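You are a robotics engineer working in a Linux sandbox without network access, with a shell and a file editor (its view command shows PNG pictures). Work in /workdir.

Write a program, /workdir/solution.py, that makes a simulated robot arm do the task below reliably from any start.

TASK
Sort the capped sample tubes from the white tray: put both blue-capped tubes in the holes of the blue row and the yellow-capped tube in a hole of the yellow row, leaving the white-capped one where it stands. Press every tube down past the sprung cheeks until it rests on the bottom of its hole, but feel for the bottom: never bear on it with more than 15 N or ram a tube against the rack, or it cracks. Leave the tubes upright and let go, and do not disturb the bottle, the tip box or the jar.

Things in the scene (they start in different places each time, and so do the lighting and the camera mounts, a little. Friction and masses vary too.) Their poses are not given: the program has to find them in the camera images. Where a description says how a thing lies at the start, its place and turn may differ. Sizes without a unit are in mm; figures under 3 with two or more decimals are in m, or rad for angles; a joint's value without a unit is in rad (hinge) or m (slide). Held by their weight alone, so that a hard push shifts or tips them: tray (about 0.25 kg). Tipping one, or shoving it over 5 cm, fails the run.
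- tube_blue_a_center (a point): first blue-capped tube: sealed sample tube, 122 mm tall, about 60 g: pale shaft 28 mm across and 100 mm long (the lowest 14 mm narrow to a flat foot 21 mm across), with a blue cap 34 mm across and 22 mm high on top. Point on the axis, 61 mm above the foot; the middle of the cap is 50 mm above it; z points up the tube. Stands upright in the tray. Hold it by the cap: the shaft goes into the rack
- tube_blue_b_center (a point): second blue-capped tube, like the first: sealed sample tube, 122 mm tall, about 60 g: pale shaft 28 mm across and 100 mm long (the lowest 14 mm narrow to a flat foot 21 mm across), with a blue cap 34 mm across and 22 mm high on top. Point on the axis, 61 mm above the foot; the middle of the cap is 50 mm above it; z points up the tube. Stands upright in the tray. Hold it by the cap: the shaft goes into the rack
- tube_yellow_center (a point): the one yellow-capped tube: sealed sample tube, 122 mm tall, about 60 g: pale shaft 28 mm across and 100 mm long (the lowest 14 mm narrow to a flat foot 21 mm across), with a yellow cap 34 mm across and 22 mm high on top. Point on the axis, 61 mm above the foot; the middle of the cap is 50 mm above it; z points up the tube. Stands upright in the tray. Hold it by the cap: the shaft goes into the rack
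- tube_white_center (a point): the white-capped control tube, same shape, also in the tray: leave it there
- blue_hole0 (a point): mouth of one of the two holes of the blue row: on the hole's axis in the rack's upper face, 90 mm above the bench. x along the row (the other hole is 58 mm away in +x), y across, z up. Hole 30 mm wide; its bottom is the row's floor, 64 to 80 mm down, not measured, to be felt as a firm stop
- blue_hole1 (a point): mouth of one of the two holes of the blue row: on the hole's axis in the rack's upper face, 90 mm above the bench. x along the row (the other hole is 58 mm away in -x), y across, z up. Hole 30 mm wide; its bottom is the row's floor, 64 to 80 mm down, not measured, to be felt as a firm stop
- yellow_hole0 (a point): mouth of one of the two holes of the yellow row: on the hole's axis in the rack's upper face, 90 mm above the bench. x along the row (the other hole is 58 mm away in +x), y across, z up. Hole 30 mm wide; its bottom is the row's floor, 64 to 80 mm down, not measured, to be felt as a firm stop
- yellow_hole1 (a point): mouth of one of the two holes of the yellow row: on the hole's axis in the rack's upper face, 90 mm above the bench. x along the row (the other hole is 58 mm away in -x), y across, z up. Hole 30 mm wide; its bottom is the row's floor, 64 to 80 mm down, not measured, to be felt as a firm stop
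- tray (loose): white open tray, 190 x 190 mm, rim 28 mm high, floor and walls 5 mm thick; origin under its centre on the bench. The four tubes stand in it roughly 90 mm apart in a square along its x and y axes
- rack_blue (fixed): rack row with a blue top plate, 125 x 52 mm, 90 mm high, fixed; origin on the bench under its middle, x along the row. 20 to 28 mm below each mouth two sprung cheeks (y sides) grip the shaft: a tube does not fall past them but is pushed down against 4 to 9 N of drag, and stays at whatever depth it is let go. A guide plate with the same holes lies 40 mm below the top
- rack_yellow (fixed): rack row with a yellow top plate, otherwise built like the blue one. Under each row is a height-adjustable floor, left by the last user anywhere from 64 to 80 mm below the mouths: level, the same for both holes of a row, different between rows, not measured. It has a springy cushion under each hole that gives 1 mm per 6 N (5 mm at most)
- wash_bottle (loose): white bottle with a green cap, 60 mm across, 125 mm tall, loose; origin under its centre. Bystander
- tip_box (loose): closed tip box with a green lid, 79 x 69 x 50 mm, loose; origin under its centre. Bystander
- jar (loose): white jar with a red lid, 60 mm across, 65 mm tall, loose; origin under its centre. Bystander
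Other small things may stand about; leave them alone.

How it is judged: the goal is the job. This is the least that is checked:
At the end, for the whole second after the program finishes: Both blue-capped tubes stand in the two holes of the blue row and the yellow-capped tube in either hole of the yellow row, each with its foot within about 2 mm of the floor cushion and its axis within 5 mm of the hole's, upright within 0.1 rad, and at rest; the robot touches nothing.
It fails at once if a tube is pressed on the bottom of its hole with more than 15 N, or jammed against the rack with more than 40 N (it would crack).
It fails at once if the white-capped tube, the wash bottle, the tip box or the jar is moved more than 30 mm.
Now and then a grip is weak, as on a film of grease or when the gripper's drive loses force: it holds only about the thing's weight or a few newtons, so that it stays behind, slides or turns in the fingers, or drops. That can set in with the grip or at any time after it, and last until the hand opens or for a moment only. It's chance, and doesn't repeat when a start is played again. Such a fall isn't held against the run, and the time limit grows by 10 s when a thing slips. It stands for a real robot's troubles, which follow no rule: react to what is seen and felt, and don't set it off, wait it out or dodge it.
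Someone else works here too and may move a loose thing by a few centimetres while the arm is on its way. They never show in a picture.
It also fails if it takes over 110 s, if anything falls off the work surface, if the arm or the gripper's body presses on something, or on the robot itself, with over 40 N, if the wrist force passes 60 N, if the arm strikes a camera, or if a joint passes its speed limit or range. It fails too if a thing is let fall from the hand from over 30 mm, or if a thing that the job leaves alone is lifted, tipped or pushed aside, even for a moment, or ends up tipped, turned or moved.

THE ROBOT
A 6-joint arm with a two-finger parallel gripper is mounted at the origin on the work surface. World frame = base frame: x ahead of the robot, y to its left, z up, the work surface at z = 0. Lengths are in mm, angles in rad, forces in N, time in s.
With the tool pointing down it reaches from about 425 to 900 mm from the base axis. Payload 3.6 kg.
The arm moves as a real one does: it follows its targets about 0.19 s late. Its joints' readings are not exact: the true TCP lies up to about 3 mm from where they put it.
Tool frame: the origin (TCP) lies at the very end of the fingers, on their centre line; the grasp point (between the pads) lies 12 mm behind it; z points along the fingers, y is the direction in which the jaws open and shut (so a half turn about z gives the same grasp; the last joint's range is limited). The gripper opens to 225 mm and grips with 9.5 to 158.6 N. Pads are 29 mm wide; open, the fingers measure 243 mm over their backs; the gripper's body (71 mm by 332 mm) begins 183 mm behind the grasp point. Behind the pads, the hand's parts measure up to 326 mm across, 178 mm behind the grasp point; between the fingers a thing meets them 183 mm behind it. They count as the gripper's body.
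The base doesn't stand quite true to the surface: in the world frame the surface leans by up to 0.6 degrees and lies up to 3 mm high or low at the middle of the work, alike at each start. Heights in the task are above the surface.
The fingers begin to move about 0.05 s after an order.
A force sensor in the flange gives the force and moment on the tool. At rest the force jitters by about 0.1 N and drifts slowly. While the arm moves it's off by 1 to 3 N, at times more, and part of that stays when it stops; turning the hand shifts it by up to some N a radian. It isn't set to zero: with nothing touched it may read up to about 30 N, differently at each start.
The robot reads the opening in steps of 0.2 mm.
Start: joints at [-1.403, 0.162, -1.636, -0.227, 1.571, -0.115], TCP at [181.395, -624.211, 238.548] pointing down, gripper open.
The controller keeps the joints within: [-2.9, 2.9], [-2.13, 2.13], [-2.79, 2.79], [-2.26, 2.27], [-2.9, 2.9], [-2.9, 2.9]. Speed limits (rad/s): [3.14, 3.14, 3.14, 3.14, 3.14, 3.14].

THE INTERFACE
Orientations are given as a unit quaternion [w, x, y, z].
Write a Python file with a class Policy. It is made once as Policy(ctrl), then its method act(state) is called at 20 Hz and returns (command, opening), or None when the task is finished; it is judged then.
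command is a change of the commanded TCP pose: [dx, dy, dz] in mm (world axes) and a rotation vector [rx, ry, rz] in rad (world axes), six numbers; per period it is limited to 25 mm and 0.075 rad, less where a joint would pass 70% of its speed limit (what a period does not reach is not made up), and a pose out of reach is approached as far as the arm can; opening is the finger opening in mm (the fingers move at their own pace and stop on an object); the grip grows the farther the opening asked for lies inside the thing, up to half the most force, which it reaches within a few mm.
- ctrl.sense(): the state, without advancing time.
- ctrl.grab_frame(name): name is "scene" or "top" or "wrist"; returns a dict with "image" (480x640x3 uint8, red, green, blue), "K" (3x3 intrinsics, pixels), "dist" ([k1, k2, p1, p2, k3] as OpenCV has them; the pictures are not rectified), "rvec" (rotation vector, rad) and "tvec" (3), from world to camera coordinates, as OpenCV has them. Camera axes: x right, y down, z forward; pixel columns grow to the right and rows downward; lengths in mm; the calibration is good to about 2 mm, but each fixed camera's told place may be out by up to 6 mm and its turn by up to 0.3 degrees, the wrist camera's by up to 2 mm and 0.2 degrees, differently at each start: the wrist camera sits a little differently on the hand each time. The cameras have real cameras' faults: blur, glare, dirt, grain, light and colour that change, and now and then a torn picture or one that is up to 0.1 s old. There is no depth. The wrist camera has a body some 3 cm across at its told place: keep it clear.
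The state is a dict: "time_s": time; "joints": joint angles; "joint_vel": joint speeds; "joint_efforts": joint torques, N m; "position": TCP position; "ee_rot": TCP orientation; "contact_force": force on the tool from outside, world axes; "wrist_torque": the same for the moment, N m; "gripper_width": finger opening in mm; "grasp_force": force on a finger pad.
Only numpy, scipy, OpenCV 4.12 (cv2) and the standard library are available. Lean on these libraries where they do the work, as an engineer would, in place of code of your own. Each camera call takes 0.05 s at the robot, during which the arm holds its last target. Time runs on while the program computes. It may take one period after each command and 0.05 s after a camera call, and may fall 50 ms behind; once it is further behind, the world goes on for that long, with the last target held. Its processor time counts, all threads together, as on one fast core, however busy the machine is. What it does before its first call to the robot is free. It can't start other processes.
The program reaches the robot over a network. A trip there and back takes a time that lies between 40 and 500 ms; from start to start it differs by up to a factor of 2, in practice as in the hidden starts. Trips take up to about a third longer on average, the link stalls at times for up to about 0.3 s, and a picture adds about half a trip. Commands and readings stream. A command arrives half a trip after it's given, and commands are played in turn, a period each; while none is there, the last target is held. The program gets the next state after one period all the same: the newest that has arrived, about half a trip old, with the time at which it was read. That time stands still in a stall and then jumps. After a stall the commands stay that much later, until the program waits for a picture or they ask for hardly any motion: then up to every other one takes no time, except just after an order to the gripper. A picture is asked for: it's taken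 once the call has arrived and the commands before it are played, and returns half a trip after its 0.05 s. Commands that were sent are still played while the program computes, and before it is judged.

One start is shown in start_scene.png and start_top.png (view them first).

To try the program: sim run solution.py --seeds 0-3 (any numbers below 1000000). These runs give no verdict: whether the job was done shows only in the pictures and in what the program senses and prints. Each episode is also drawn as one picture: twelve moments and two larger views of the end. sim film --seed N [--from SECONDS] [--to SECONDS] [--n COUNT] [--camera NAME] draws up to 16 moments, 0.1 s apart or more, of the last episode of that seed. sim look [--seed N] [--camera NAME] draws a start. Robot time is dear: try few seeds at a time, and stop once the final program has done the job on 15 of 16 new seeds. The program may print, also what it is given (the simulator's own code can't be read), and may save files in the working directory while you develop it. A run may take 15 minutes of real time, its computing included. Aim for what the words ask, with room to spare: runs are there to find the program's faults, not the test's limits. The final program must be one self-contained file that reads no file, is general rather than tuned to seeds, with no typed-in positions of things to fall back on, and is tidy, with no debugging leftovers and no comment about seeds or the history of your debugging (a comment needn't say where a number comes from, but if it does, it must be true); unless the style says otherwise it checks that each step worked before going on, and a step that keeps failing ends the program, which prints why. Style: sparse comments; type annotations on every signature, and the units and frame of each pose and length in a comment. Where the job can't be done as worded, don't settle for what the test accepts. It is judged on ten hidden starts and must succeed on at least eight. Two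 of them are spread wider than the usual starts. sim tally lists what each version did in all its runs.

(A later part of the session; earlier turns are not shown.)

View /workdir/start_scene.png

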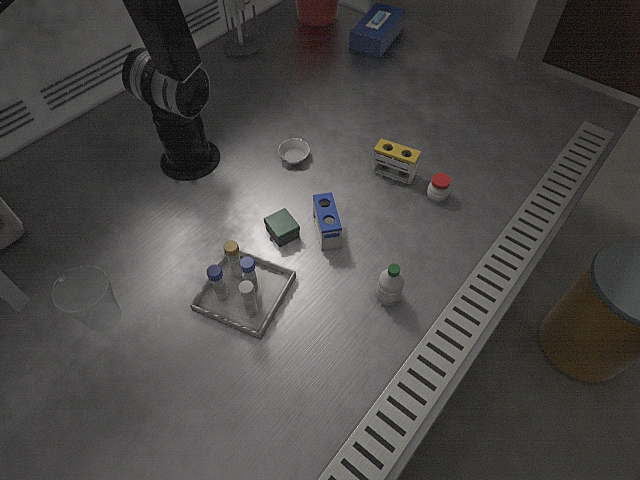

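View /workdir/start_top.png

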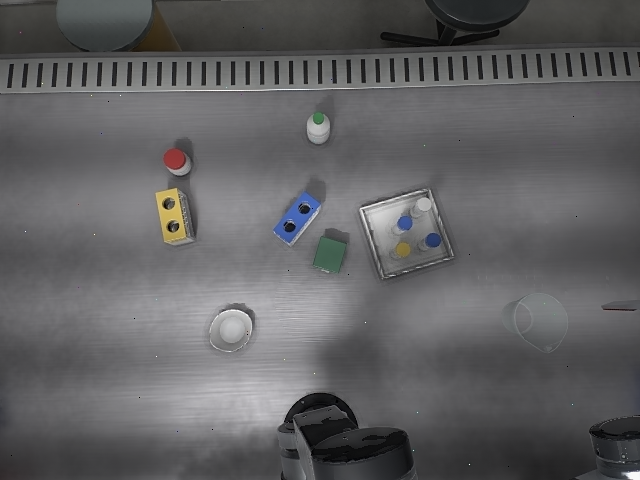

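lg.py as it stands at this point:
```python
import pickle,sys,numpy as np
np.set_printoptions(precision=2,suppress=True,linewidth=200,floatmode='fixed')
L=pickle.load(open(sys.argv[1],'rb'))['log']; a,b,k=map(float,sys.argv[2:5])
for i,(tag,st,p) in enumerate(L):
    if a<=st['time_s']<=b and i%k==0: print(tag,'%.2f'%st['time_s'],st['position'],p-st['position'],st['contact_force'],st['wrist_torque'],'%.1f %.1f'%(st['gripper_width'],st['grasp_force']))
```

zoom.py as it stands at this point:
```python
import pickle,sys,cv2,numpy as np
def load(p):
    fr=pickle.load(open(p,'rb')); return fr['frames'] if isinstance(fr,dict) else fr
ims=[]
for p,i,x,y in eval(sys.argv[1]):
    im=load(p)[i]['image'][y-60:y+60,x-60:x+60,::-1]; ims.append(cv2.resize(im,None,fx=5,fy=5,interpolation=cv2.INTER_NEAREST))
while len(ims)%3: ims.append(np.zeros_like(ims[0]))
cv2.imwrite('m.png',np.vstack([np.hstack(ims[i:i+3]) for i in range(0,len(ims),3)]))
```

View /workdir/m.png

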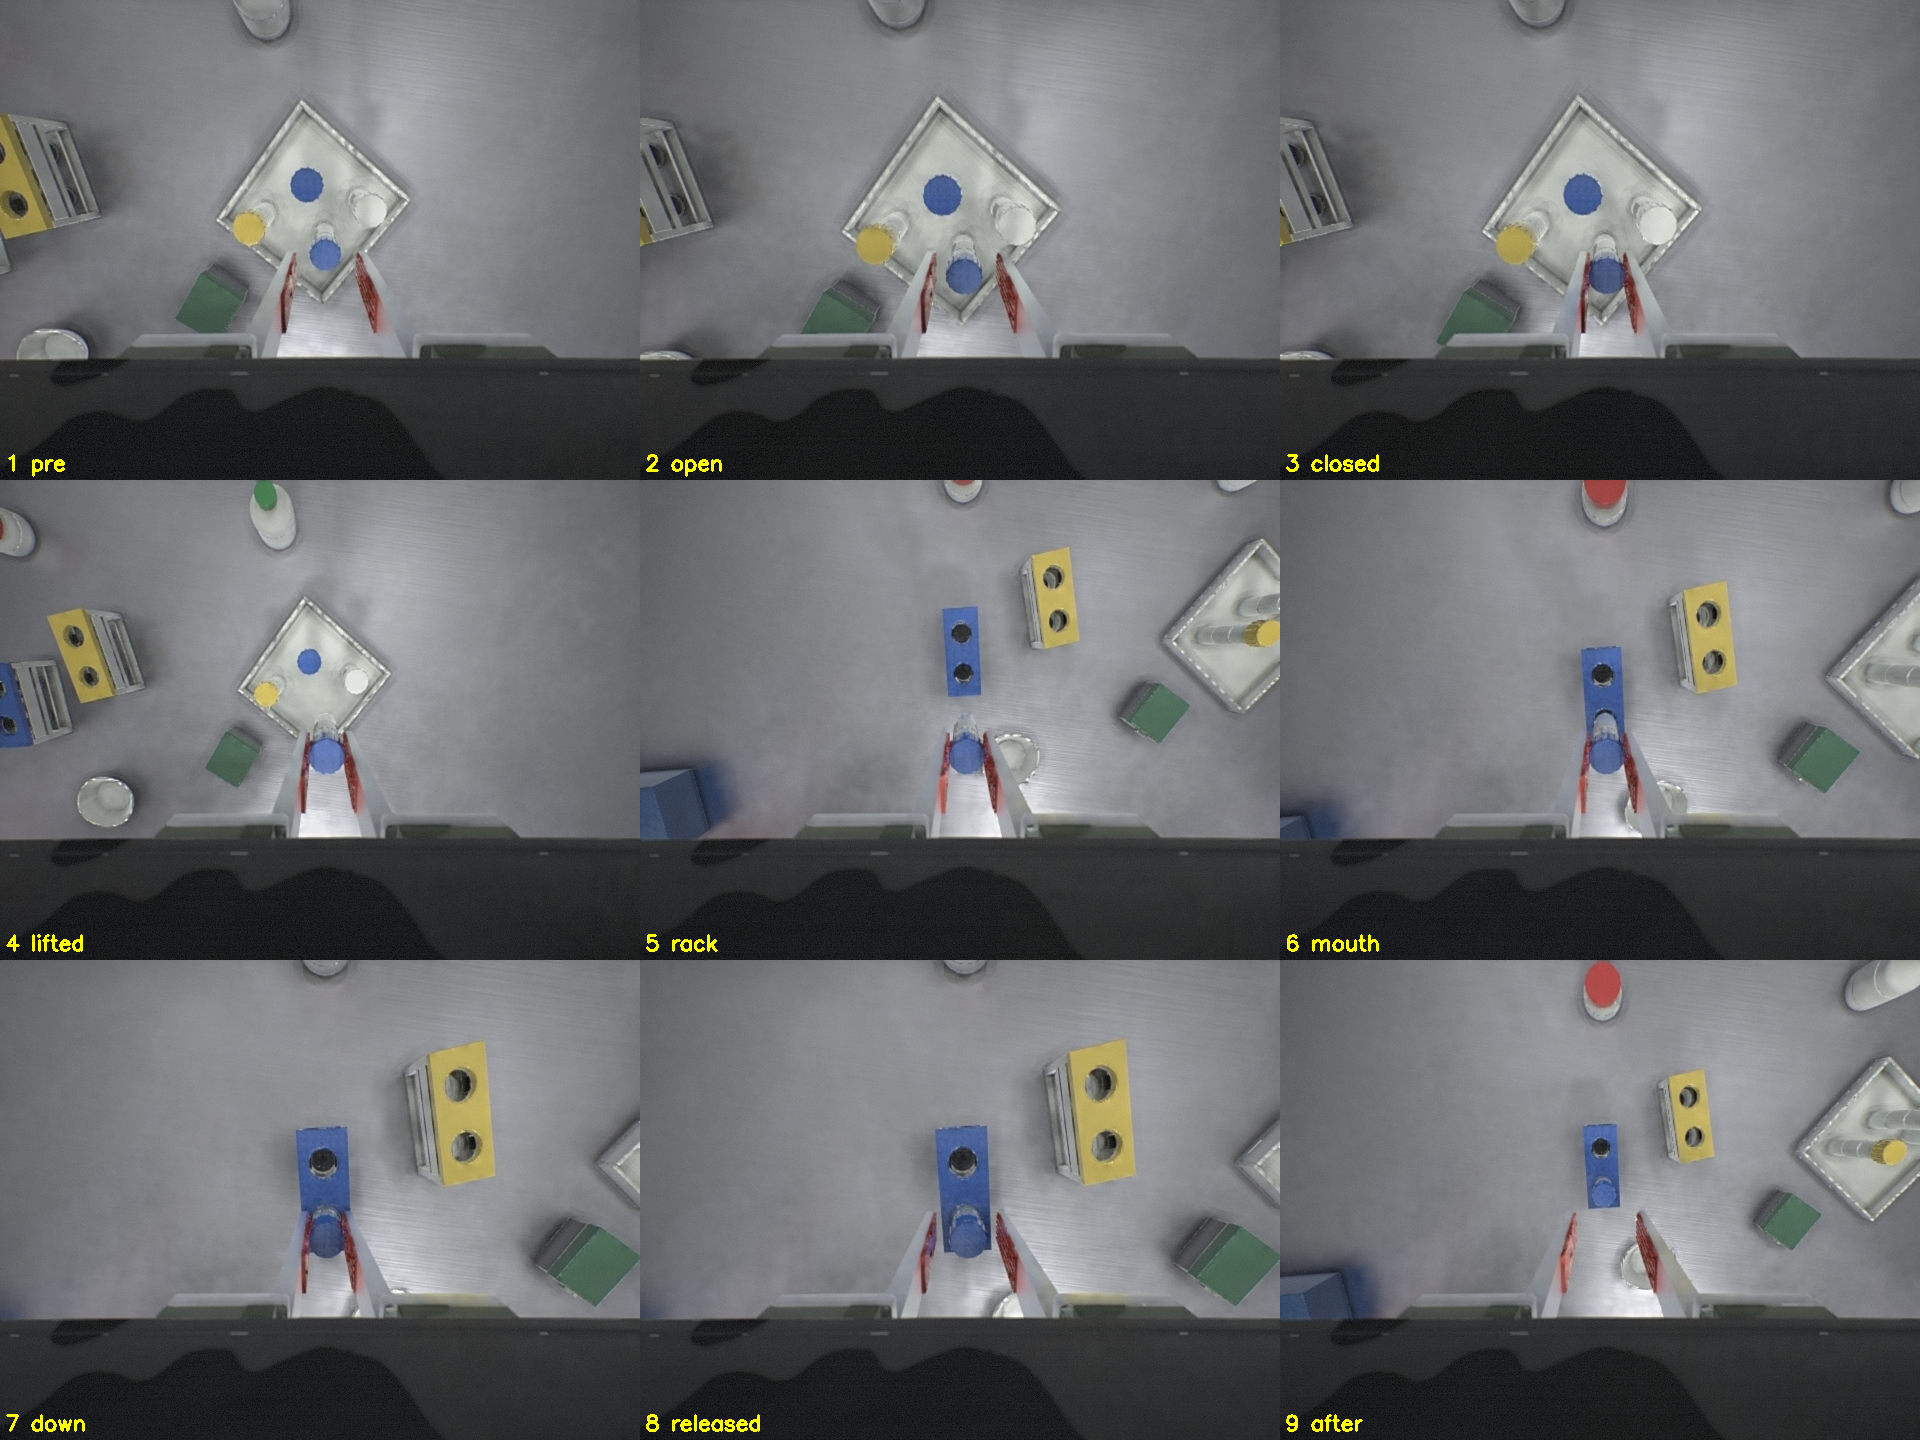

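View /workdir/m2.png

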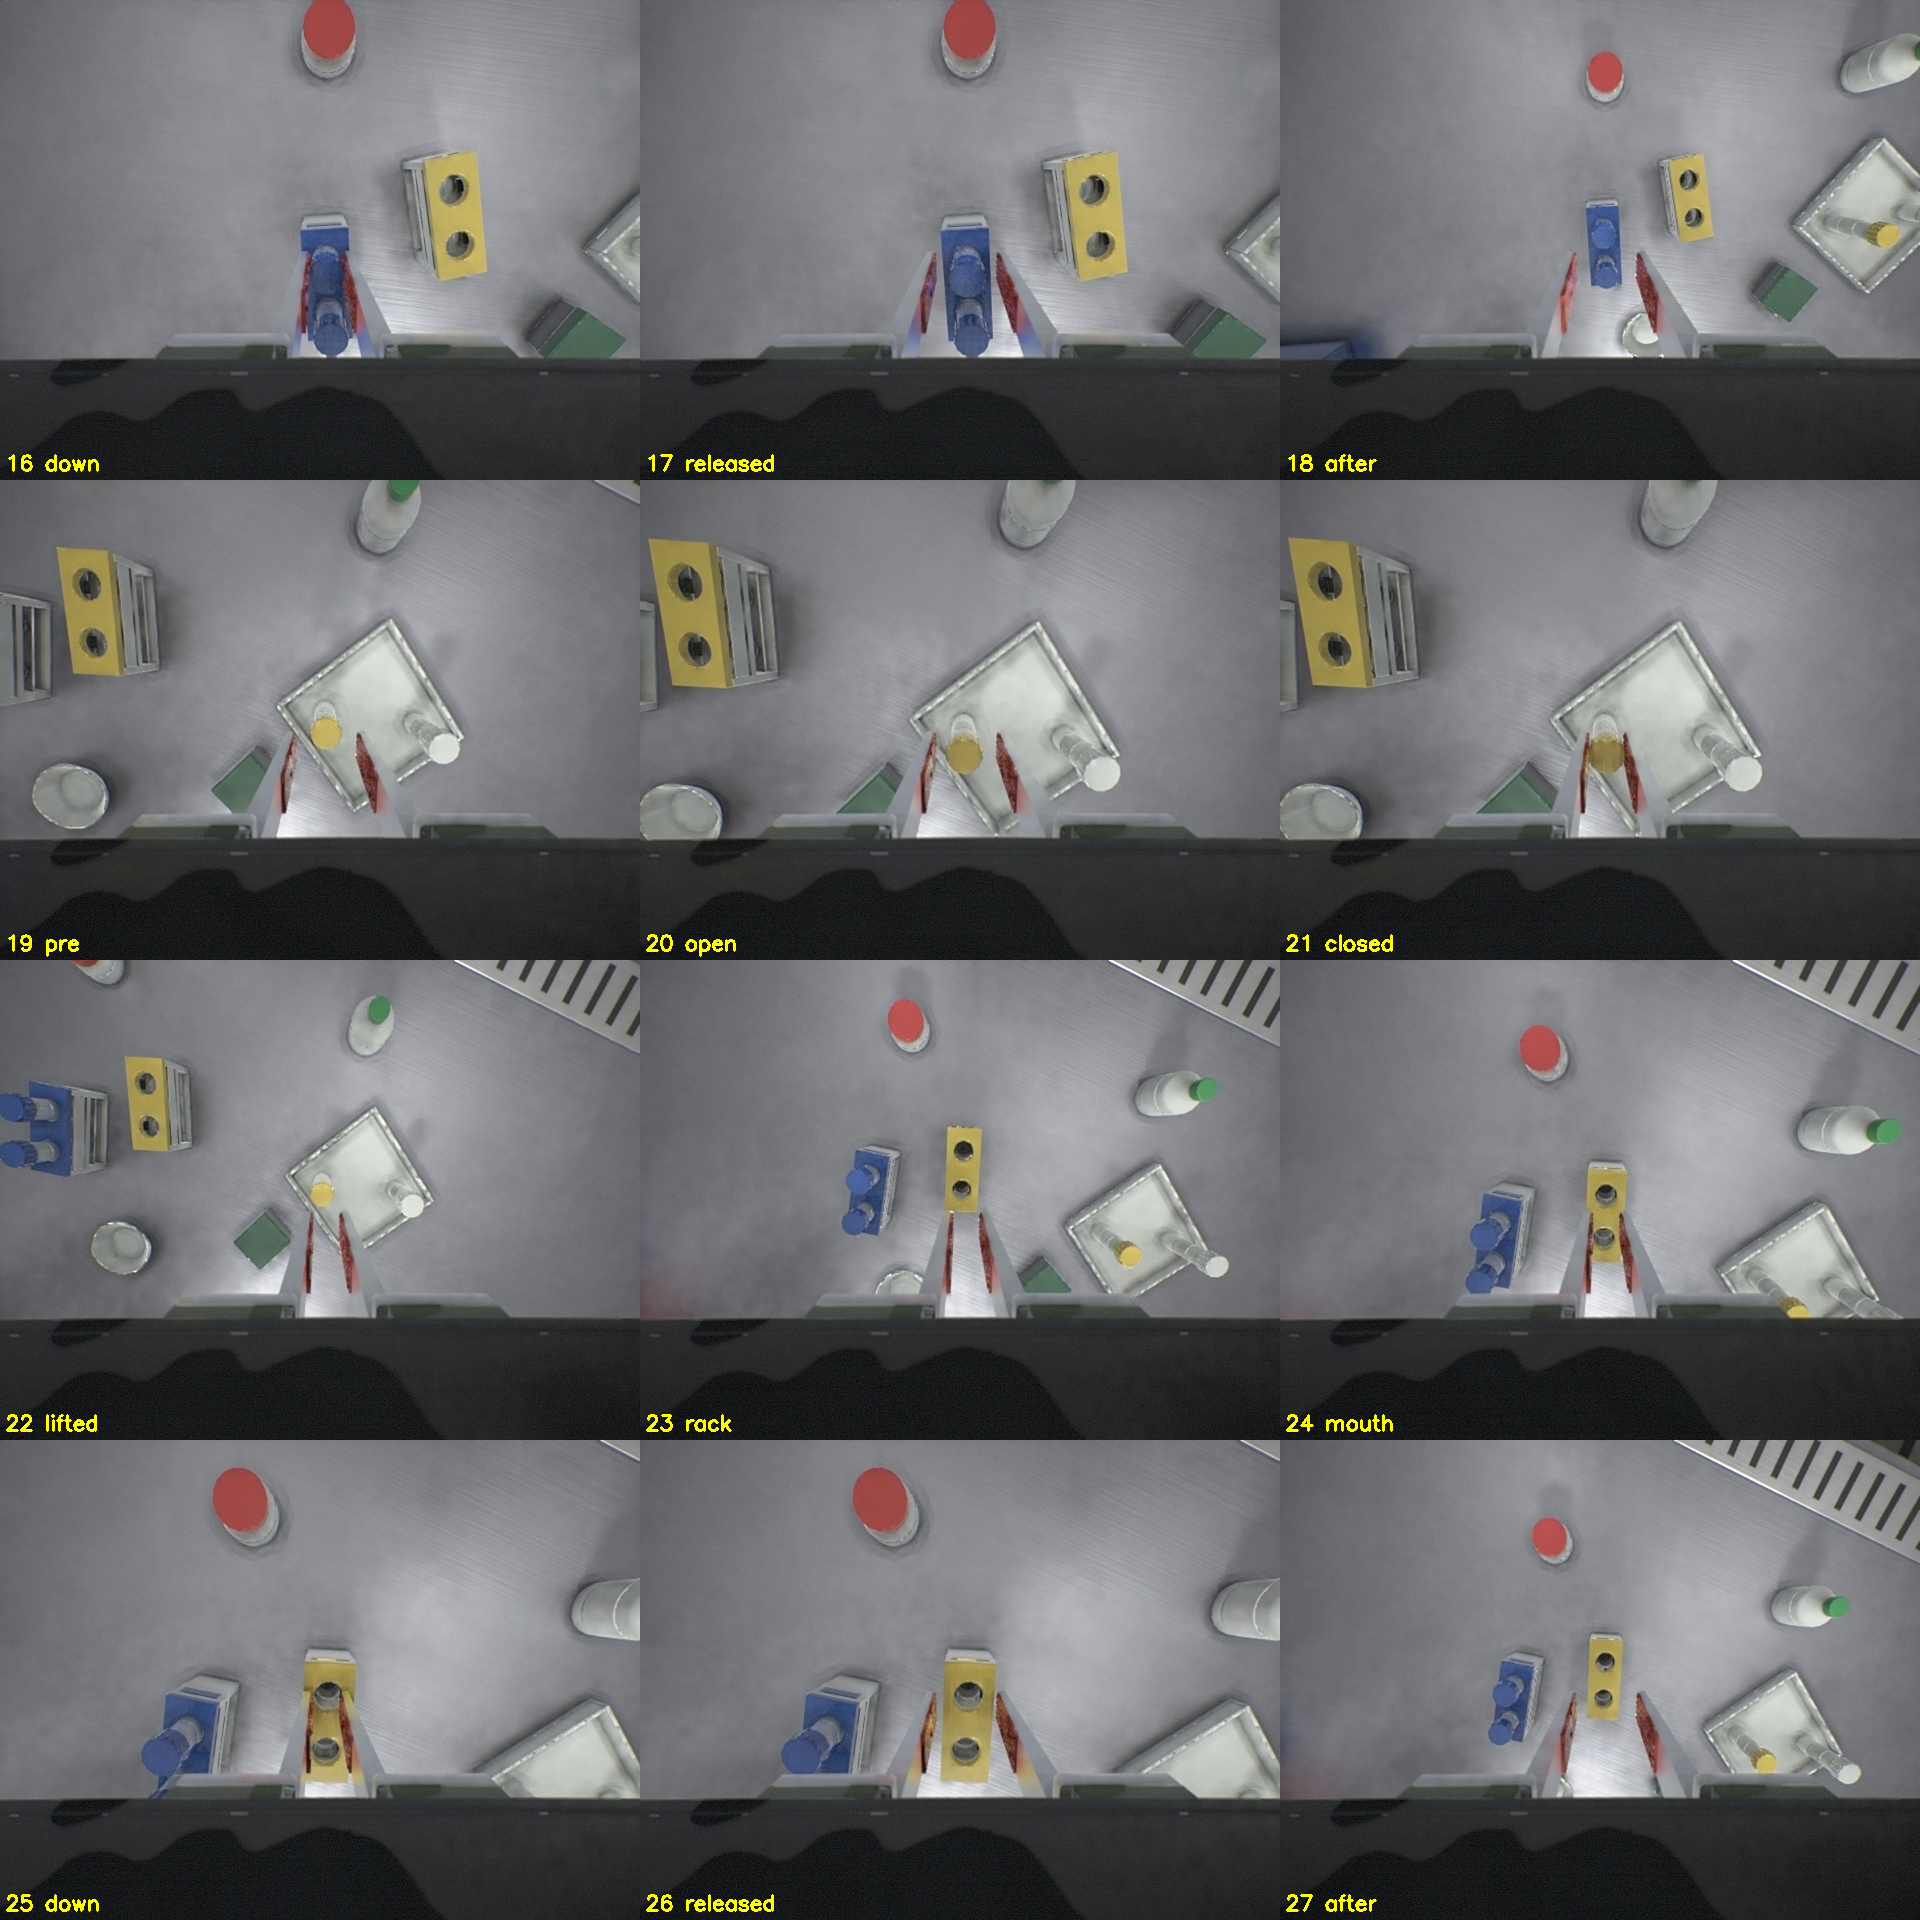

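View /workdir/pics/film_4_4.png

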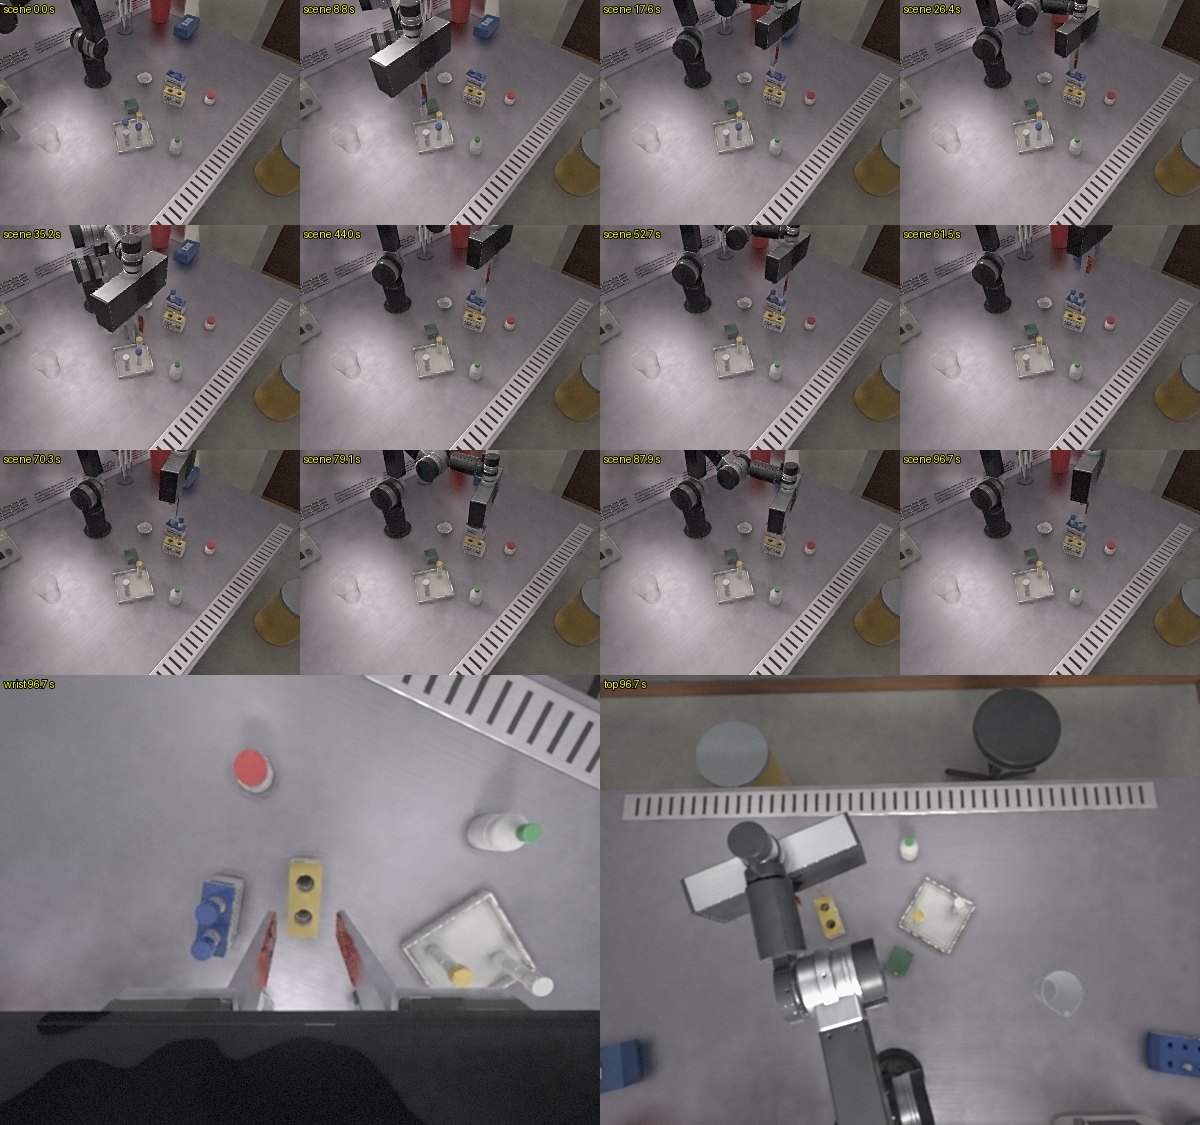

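```bash
cd /workdir; python3 lg.py d/p2_2.pkl 44 60 4; python3 lg.py d/p2_2.pkl 60 70 1 | grep -E "close|lift"; python3 zoom.py "[('d/p2_2.pkl',i,325,240) for i in (3,4,5,6,7,8,13,14,15)]"
```

View /workdir/m.png

```text
carry 44.09 [452.04 338.54 210.30] [ -3.66  -2.53 -14.30] [-7.28 -1.17 -7.96] [-0.05  0.26 -0.04] 32.5 79.3
zero 44.66 [448.85 335.73 197.01] [-0.47  0.27 -1.01] [-7.71 -2.27 -3.83] [-0.04  0.24 -0.04] 32.5 79.3
push 44.87 [448.64 335.59 196.67] [-0.26  0.42 -1.07] [-8.08 -2.40 -4.06] [-0.04  0.24 -0.06] 32.5 79.3
push 45.06 [448.57 335.55 196.57] [-0.19  0.46 -2.57] [-8.02 -1.97 -4.06] [-0.04  0.24 -0.05] 32.5 79.3
push 45.26 [448.49 335.50 196.17] [-0.11  0.50 -3.77] [-7.99 -2.30 -4.14] [-0.04  0.25 -0.04] 32.5 79.3
push 45.42 [448.55 335.54 195.12] [-0.17  0.47 -4.32] [-7.93 -2.32 -4.44] [-0.06  0.24 -0.04] 32.5 79.3
push 45.66 [448.53 335.52 193.27] [-0.15  0.49 -4.07] [-8.22 -2.55 -4.10] [-0.04  0.24 -0.06] 32.5 79.3
push 45.87 [448.53 335.52 191.67] [-0.15  0.48 -4.07] [-7.87 -3.01 -4.01] [-0.04  0.25 -0.05] 32.5 79.3
push 46.03 [448.52 335.52 190.34] [-0.15  0.48 -4.34] [-8.40 -2.50 -3.96] [-0.05  0.24 -0.03] 32.5 79.3
push 46.26 [448.53 335.52 188.54] [-0.15  0.48 -4.14] [-8.53 -2.42 -3.88] [-0.06  0.25 -0.04] 32.5 79.3
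push 46.44 [448.53 335.52 187.08] [-0.15  0.48 -4.28] [-8.47 -2.22 -4.59] [-0.05  0.24 -0.04] 32.5 79.3
push 46.66 [448.52 335.52 185.34] [-0.14  0.48 -4.14] [-8.24 -2.39 -4.43] [-0.04  0.24 -0.05] 32.5 79.3
push 46.82 [448.53 335.52 184.07] [-0.15  0.48 -4.47] [-7.74 -1.90 -4.29] [-0.04  0.24 -0.04] 32.5 79.3
push 47.03 [448.52 335.52 182.37] [-0.14  0.49 -4.37] [-7.51 -2.50 -4.09] [-0.06  0.24 -0.04] 32.5 79.3
push 47.26 [448.53 335.52 180.61] [-0.15  0.48 -4.21] [-7.94 -2.88 -4.49] [-0.06  0.25 -0.04] 32.5 79.3
push 47.43 [448.53 335.52 179.21] [-0.15  0.48 -4.41] [-8.22 -2.44 -3.88] [-0.05  0.25 -0.05] 32.5 79.3
push 47.65 [448.52 335.51 177.78] [-0.14  0.49 -4.58] [-8.31 -2.96 -4.15] [-0.09  0.30 -0.04] 32.5 79.3
push 47.85 [448.50 335.51 176.37] [-0.12  0.50 -4.77] [-7.96 -2.60 -4.21] [-0.16  0.39 -0.04] 32.5 79.3
push 48.05 [448.36 335.68 174.75] [ 0.02  0.32 -4.75] [-8.64 -2.75 -3.15] [-0.33  0.52 -0.02] 32.5 79.3
push 48.24 [448.35 335.68 173.22] [ 0.03  0.33 -4.82] [-9.03 -4.06 -3.75] [-0.53  0.65 -0.05] 32.5 79.3
push 48.46 [448.34 335.66 171.48] [ 0.04  0.34 -4.68] [-8.48 -4.23 -3.44] [-0.84  0.75 -0.04] 32.5 79.3
push 48.63 [448.34 335.65 170.08] [ 0.04  0.35 -4.88] [-9.62 -4.75 -2.79] [-1.12  0.89 -0.03] 32.5 79.3
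push 48.85 [448.29 335.61 168.26] [ 0.09  0.39 -4.66] [-8.74 -5.39 -3.21] [-1.35  0.95 -0.03] 32.5 79.3
push 49.03 [448.34 335.63 166.85] [ 0.03  0.38 -4.85] [-9.00 -6.07 -3.04] [-1.60  0.99 -0.04] 32.5 79.3
push 49.21 [448.38 335.64 165.48] [ 0.00  0.37 -5.08] [-9.49 -6.36 -2.84] [-1.77  1.02 -0.04] 32.5 79.3
push 49.46 [448.40 335.64 163.51] [-0.02  0.36 -4.71] [-9.80 -7.01 -2.16] [-1.96  1.04 -0.04] 32.5 79.3
push 49.63 [448.42 335.65 162.11] [-0.04  0.36 -4.91] [-9.21 -7.38 -2.74] [-2.04  1.04 -0.03] 32.5 79.3
push 49.86 [448.40 335.64 160.30] [-0.03  0.37 -4.70] [-9.72 -7.19 -2.59] [-2.12  1.06 -0.03] 32.5 79.3
push 50.07 [448.39 335.63 158.63] [-0.01  0.37 -4.63] [-10.14  -7.85  -2.48] [-2.14  1.08 -0.02] 32.5 79.3
push 50.27 [448.47 335.64 157.11] [-0.09  0.36 -4.71] [-9.79 -8.64 -1.54] [-2.65  1.04 -0.03] 32.5 79.3
push 50.46 [448.49 335.65 155.61] [-0.11  0.36 -4.81] [-9.58 -8.62 -1.41] [-2.69  1.06 -0.03] 32.5 79.3
push 50.65 [448.55 335.64 154.17] [-0.17  0.36 -4.97] [-9.42 -9.83 -1.35] [-3.28  1.00 -0.04] 32.5 79.3
push 50.81 [448.50 335.62 152.84] [-0.12  0.39 -5.24] [ -9.26 -10.54  -0.71] [-3.30  0.98 -0.03] 32.5 79.3
push 51.06 [448.47 335.60 150.81] [-0.09  0.40 -4.81] [ -8.64 -10.40  -0.96] [-3.37  0.96 -0.03] 32.5 79.3
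push 51.25 [448.54 335.65 149.37] [-0.16  0.36 -4.97] [-9.22 -9.43  0.01] [-3.25  1.13 -0.03] 32.5 79.3
push 51.42 [448.66 335.72 148.19] [-0.28  0.28 -5.39] [-10.37  -9.53   1.55] [-3.21  1.39 -0.03] 32.5 79.3
push 51.65 [448.65 335.74 146.35] [-0.27  0.27 -5.15] [-10.46  -9.16   0.69] [-2.99  1.40 -0.03] 32.5 79.3
push 51.86 [448.63 335.72 144.66] [-0.25  0.28 -5.06] [-10.72  -9.76   1.27] [-3.10  1.43 -0.02] 32.5 79.3
push 52.06 [448.54 335.68 142.94] [-0.16  0.33 -4.94] [-10.38  -9.32   1.16] [-2.96  1.41 -0.03] 32.5 79.3
push 52.23 [448.52 335.67 141.52] [-0.14  0.34 -5.12] [-10.53  -9.42   0.65] [-2.96  1.45 -0.03] 32.5 79.3
push 52.43 [448.51 335.66 139.90] [-0.13  0.35 -5.10] [-10.86  -9.55   0.74] [-2.98  1.45 -0.02] 32.5 79.3
push 52.65 [448.49 335.65 138.15] [-0.11  0.36 -4.95] [-10.86 -10.01   0.86] [-3.00  1.53 -0.04] 32.5 79.3
push 52.83 [448.48 335.64 136.67] [-0.10  0.37 -5.07] [-10.55  -9.54   0.98] [-3.01  1.54 -0.03] 32.5 79.3
push 53.07 [448.45 335.63 134.78] [-0.07  0.38 -4.78] [-11.31 -10.15   0.95] [-3.02  1.59 -0.04] 32.5 79.3
push 53.27 [448.44 335.62 133.17] [-0.06  0.39 -4.27] [-11.56  -9.65   0.93] [-3.04  1.64 -0.03] 32.5 79.3
push 53.46 [448.42 335.61 131.62] [-0.04  0.39 -3.32] [-11.21 -10.03   1.35] [-3.07  1.68 -0.02] 32.5 79.3
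push 53.66 [448.38 335.59 130.09] [-0.00  0.41 -2.39] [-11.02  -9.58   0.78] [-3.00  1.69 -0.04] 32.5 79.3
push 53.84 [448.37 335.58 129.29] [ 0.01  0.42 -2.19] [-11.72  -9.80   1.00] [-3.03  1.71 -0.03] 32.5 79.3
push 54.07 [448.36 335.58 128.58] [ 0.02  0.43 -2.08] [-11.35  -9.65   0.85] [-3.01  1.73 -0.03] 32.5 79.3
push 54.23 [448.37 335.58 128.08] [ 0.01  0.42 -2.18] [-11.56  -9.77   0.81] [-3.08  1.74 -0.04] 32.5 79.3
push 54.44 [448.36 335.58 127.45] [ 0.02  0.43 -2.15] [-11.55  -9.92   0.65] [-3.09  1.75 -0.04] 32.5 79.3
push 54.67 [448.33 335.57 126.75] [ 0.05  0.44 -2.05] [-11.97  -9.42   0.46] [-3.03  1.75 -0.02] 32.5 79.3
push 54.84 [448.35 335.57 126.24] [ 0.03  0.44 -2.14] [-12.17 -10.29   1.67] [-3.10  1.83 -0.02] 32.5 79.3
push 55.06 [448.35 335.57 125.59] [ 0.03  0.44 -2.09] [-11.50  -9.93   0.42] [-3.18  1.83 -0.03] 32.5 79.3
push 55.26 [448.32 335.56 124.96] [ 0.06  0.45 -2.06] [-11.88 -10.02   0.78] [-3.03  1.78 -0.02] 32.5 79.3
push 55.45 [448.31 335.55 124.38] [ 0.07  0.45 -2.08] [-12.13  -9.52  -0.10] [-3.05  1.79 -0.04] 32.5 79.3
push 55.64 [448.32 335.56 123.82] [ 0.06  0.45 -2.12] [-12.04 -10.18   1.72] [-3.14  1.88 -0.02] 32.5 79.3
push 55.87 [448.30 335.55 123.12] [ 0.08  0.46 -2.02] [-12.07 -10.16   1.38] [-3.07  1.87 -0.03] 32.5 79.3
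push 56.05 [448.29 335.54 122.56] [ 0.09  0.46 -2.06] [-11.92  -9.62   0.49] [-3.06  1.81 -0.03] 32.5 79.3
push 56.26 [448.30 335.55 121.96] [ 0.08  0.46 -2.06] [-11.59 -10.17   0.89] [-3.18  1.89 -0.04] 32.5 79.3
push 56.30 [448.28 335.54 121.81] [ 0.10  0.47 -2.51] [-12.28  -9.85   0.79] [-3.08  1.86 -0.03] 32.5 79.3
push 56.63 [448.29 335.54 120.85] [ 0.09  0.47 -2.15] [-12.08 -10.81   0.63] [-3.19  1.91 -0.03] 32.5 79.3
push 56.87 [448.28 335.53 120.33] [ 0.10  0.48 -2.23] [-12.23 -10.26   0.62] [-3.16  1.90 -0.02] 32.5 79.3
push 57.05 [448.25 335.52 119.78] [ 0.13  0.48 -2.28] [-12.27 -10.66   0.49] [-3.07  1.89 -0.03] 32.5 79.3
push 57.27 [448.25 335.52 119.13] [ 0.13  0.49 -2.23] [-12.22 -10.61   1.25] [-3.14  1.97 -0.03] 32.5 79.3
push 57.47 [448.25 335.52 118.53] [ 0.13  0.48 -2.23] [-11.96 -10.44   0.57] [-3.16  1.96 -0.03] 32.5 79.3
push 57.66 [448.31 335.53 118.06] [ 0.07  0.47 -2.36] [-13.42 -11.54   3.44] [-3.71  2.40 -0.03] 32.5 79.3
hold 57.86 [448.37 335.55 117.62] [ 0.01  0.45 -2.07] [-14.33 -13.38   6.86] [-4.32  3.01 -0.03] 32.5 79.3
hold 58.06 [448.46 335.59 117.20] [-0.08  0.41 -1.65] [-16.56 -15.06  10.36] [-4.87  3.57 -0.04] 32.5 79.3
hold 58.27 [448.52 335.62 116.76] [-0.14  0.39 -1.21] [-19.03 -16.63  14.18] [-5.44  4.35 -0.03] 32.5 79.3
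open 58.83 [448.55 335.63 116.62] [-0.17  0.38 -1.07] [-18.98 -16.65  13.90] [-5.48  4.34 -0.02] 32.5 79.3
open 59.02 [448.56 335.84 116.65] [-0.18  0.16 -1.10] [-7.70 -0.87 -3.80] [ 0.18  0.29 -0.03] 33.4 0.2
open 59.24 [448.86 336.06 116.42] [-0.48 -0.05 -0.87] [-8.09 -2.74 -3.26] [-0.05  0.25 -0.05] 57.8 0.0
up 59.82 [448.84 336.05 116.38] [-0.47 -0.05 19.85] [-8.00 -2.35 -3.24] [-0.06  0.24 -0.04] 60.0 0.0
close 65.28 [501.70 -86.27 106.13] [-2.39  2.27 -5.13] [-6.95 -1.85 -4.02] [-0.03  0.22 -0.06] 60.0 0.0
close 65.71 [499.69 -84.45 101.89] [-0.39  0.45 -0.89] [-6.88 -1.52 -3.51] [-0.02  0.21 -0.07] 60.0 0.0
close 65.75 [499.63 -84.40 101.82] [-0.33  0.40 -0.82] [-7.29 -1.79 -3.89] [-0.02  0.21 -0.05] 60.0 0.0
close 65.79 [499.57 -84.37 101.76] [-0.27  0.37 -0.76] [-6.86 -2.14 -3.61] [-0.02  0.21 -0.06] 60.0 0.0
close 65.84 [499.53 -84.34 101.70] [-0.22  0.34 -0.70] [-6.44 -1.54 -3.52] [-0.03  0.19 -0.06] 60.0 0.0
close 65.91 [499.47 -84.31 101.64] [-0.17  0.31 -0.64] [-6.79 -1.61 -4.03] [-0.04  0.20 -0.05] 60.0 0.0
close 65.93 [499.46 -84.31 101.63] [-0.16  0.31 -0.63] [-6.77 -1.55 -3.79] [-0.04  0.20 -0.05] 60.0 0.0
close 65.98 [499.43 -84.30 101.60] [-0.13  0.30 -0.60] [-6.76 -1.85 -3.98] [-0.00  0.18 -0.06] 57.1 0.0
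close 66.04 [499.41 -84.29 101.58] [-0.11  0.29 -0.58] [-6.92 -1.25 -3.57] [-0.01  0.18 -0.07] 50.7 0.0
close 66.10 [499.40 -84.28 101.56] [-0.09  0.28 -0.56] [-6.84 -1.47 -3.68] [-0.01  0.18 -0.06] 43.1 0.0
close 66.15 [499.39 -84.29 101.55] [-0.09  0.28 -0.55] [-6.67 -1.66 -3.76] [-0.02  0.19 -0.07] 36.5 0.0
close 66.19 [499.38 -84.28 101.55] [-0.08  0.27 -0.55] [-6.91 -1.66 -4.16] [-0.05  0.16 -0.07] 32.7 79.5
close 66.24 [499.38 -84.28 101.55] [-0.08  0.28 -0.55] [-6.88 -1.98 -3.52] [-0.03  0.21 -0.06] 32.5 79.3
close 66.31 [499.39 -84.28 101.55] [-0.08  0.28 -0.55] [-6.79 -2.03 -3.55] [-0.05  0.20 -0.07] 32.5 79.3
close 66.36 [499.38 -84.28 101.55] [-0.08  0.28 -0.55] [-6.92 -1.87 -3.80] [-0.04  0.21 -0.06] 32.5 79.3
close 66.40 [499.38 -84.28 101.55] [-0.08  0.28 -0.55] [-6.83 -2.00 -3.76] [ 0.01  0.18 -0.06] 32.9 18.5
close 66.44 [499.38 -84.28 101.55] [-0.08  0.28 -0.55] [-6.79 -1.93 -3.66] [-0.01  0.20 -0.07] 33.7 4.6
close 66.51 [499.38 -84.28 101.54] [-0.08  0.28 -0.54] [-6.74 -1.64 -3.98] [ 0.00  0.20 -0.07] 33.9 3.0
close 66.55 [499.38 -84.28 101.54] [-0.08  0.28 -0.54] [-6.88 -1.78 -3.83] [ 0.01  0.21 -0.06] 33.9 2.9
close 66.60 [499.38 -84.28 101.55] [-0.08  0.28 -0.55] [-7.00 -1.54 -3.87] [ 0.02  0.21 -0.06] 33.9 2.9
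lift 66.65 [499.38 -84.28 101.54] [-0.08  0.28  1.57] [-7.12 -1.79 -3.91] [ 0.00  0.21 -0.06] 33.9 2.8
lift 67.09 [499.39 -84.28 101.55] [-0.08  0.28  7.82] [-6.74 -1.71 -3.84] [ 0.01  0.21 -0.07] 33.9 2.8
lift 67.15 [499.38 -84.28 101.55] [-0.08  0.28 17.89] [-6.99 -1.68 -3.95] [-0.00  0.21 -0.06] 33.9 2.8
lift 67.20 [499.38 -84.28 101.54] [-0.08  0.28 31.27] [-6.87 -1.45 -3.76] [ 0.00  0.21 -0.06] 33.9 2.8
lift 67.23 [499.38 -84.28 101.54] [-0.08  0.28 47.29] [-6.86 -1.85 -3.76] [ 0.00  0.21 -0.05] 33.9 2.8
lift 67.28 [499.38 -84.28 101.55] [-0.08  0.28 65.15] [-6.72 -1.65 -4.02] [-0.01  0.21 -0.06] 33.9 2.8
lift 67.33 [499.38 -84.28 101.55] [-0.08  0.28 83.95] [-6.84 -1.64 -3.66] [ 0.01  0.22 -0.07] 33.9 2.8
lift 67.39 [499.33 -84.26 101.52] [ -0.03   0.26 102.78] [-4.90 -2.34 -1.41] [-0.10 -0.06 -0.06] 33.9 2.8
lift 67.44 [497.07 -83.53 101.42] [  2.24  -0.47 120.74] [ -7.35  -2.02 -10.20] [-0.11  0.23 -0.07] 33.9 2.8
lift 67.47 [495.62 -83.05 103.13] [  3.69  -0.95 135.05] [ -7.35  -0.38 -10.89] [-0.03  0.31 -0.06] 33.9 2.9
lift 67.55 [495.21 -82.92 112.64] [  4.09  -1.08 138.92] [-7.01 -1.73 -7.73] [-0.05  0.16 -0.06] 33.9 2.8
lift 67.58 [495.51 -83.01 118.35] [  3.80  -0.99 143.28] [-8.64 -1.92 -5.45] [-0.02  0.19 -0.07] 33.7 2.8
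lift 67.62 [495.91 -83.15 125.99] [  3.39  -0.85 141.89] [-6.34 -0.01 -5.15] [-0.03  0.14 -0.06] 33.4 2.7
lift 67.66 [496.08 -83.20 132.80] [  3.22  -0.80 137.20] [-6.33 -2.47 -6.16] [-0.04  0.17 -0.05] 30.3 0.0
lift 67.71 [496.38 -83.30 144.99] [  2.93  -0.70 125.01] [-6.94 -2.78 -6.19] [-0.02  0.19 -0.06] 27.5 0.0
lift 67.78 [497.32 -83.61 167.45] [  1.98  -0.39 102.55] [-6.59 -2.00 -5.28] [-0.04  0.15 -0.06] 26.3 0.0
lift 67.84 [498.20 -83.89 186.84] [ 1.10 -0.11 83.16] [-7.18 -1.02 -4.56] [-0.06  0.14 -0.04] 26.1 0.0
lift 67.86 [498.43 -83.97 192.43] [ 0.87 -0.03 77.57] [-7.38 -1.36 -3.48] [-0.04  0.14 -0.07] 26.1 0.0
lift 67.89 [498.83 -84.10 203.43] [ 0.48  0.10 66.57] [-6.36 -0.88 -3.54] [-0.05  0.14 -0.04] 26.1 0.0
lift 67.99 [499.44 -84.30 232.58] [-0.14  0.30 37.42] [-5.67 -1.39 -0.76] [-0.04  0.14 -0.05] 26.1 0.0
lift 68.03 [499.47 -84.31 241.93] [-0.17  0.31 28.07] [-6.40 -2.38 -1.06] [-0.04  0.16 -0.05] 26.1 0.0
lift 68.09 [499.33 -84.27 251.41] [-0.03  0.26 18.59] [-7.04 -1.83 -1.69] [-0.05  0.17 -0.05] 26.1 0.0
lift 68.14 [499.04 -84.17 256.43] [ 0.26  0.17 13.57] [-7.30 -2.23 -2.15] [-0.04  0.14 -0.05] 26.1 0.0
```

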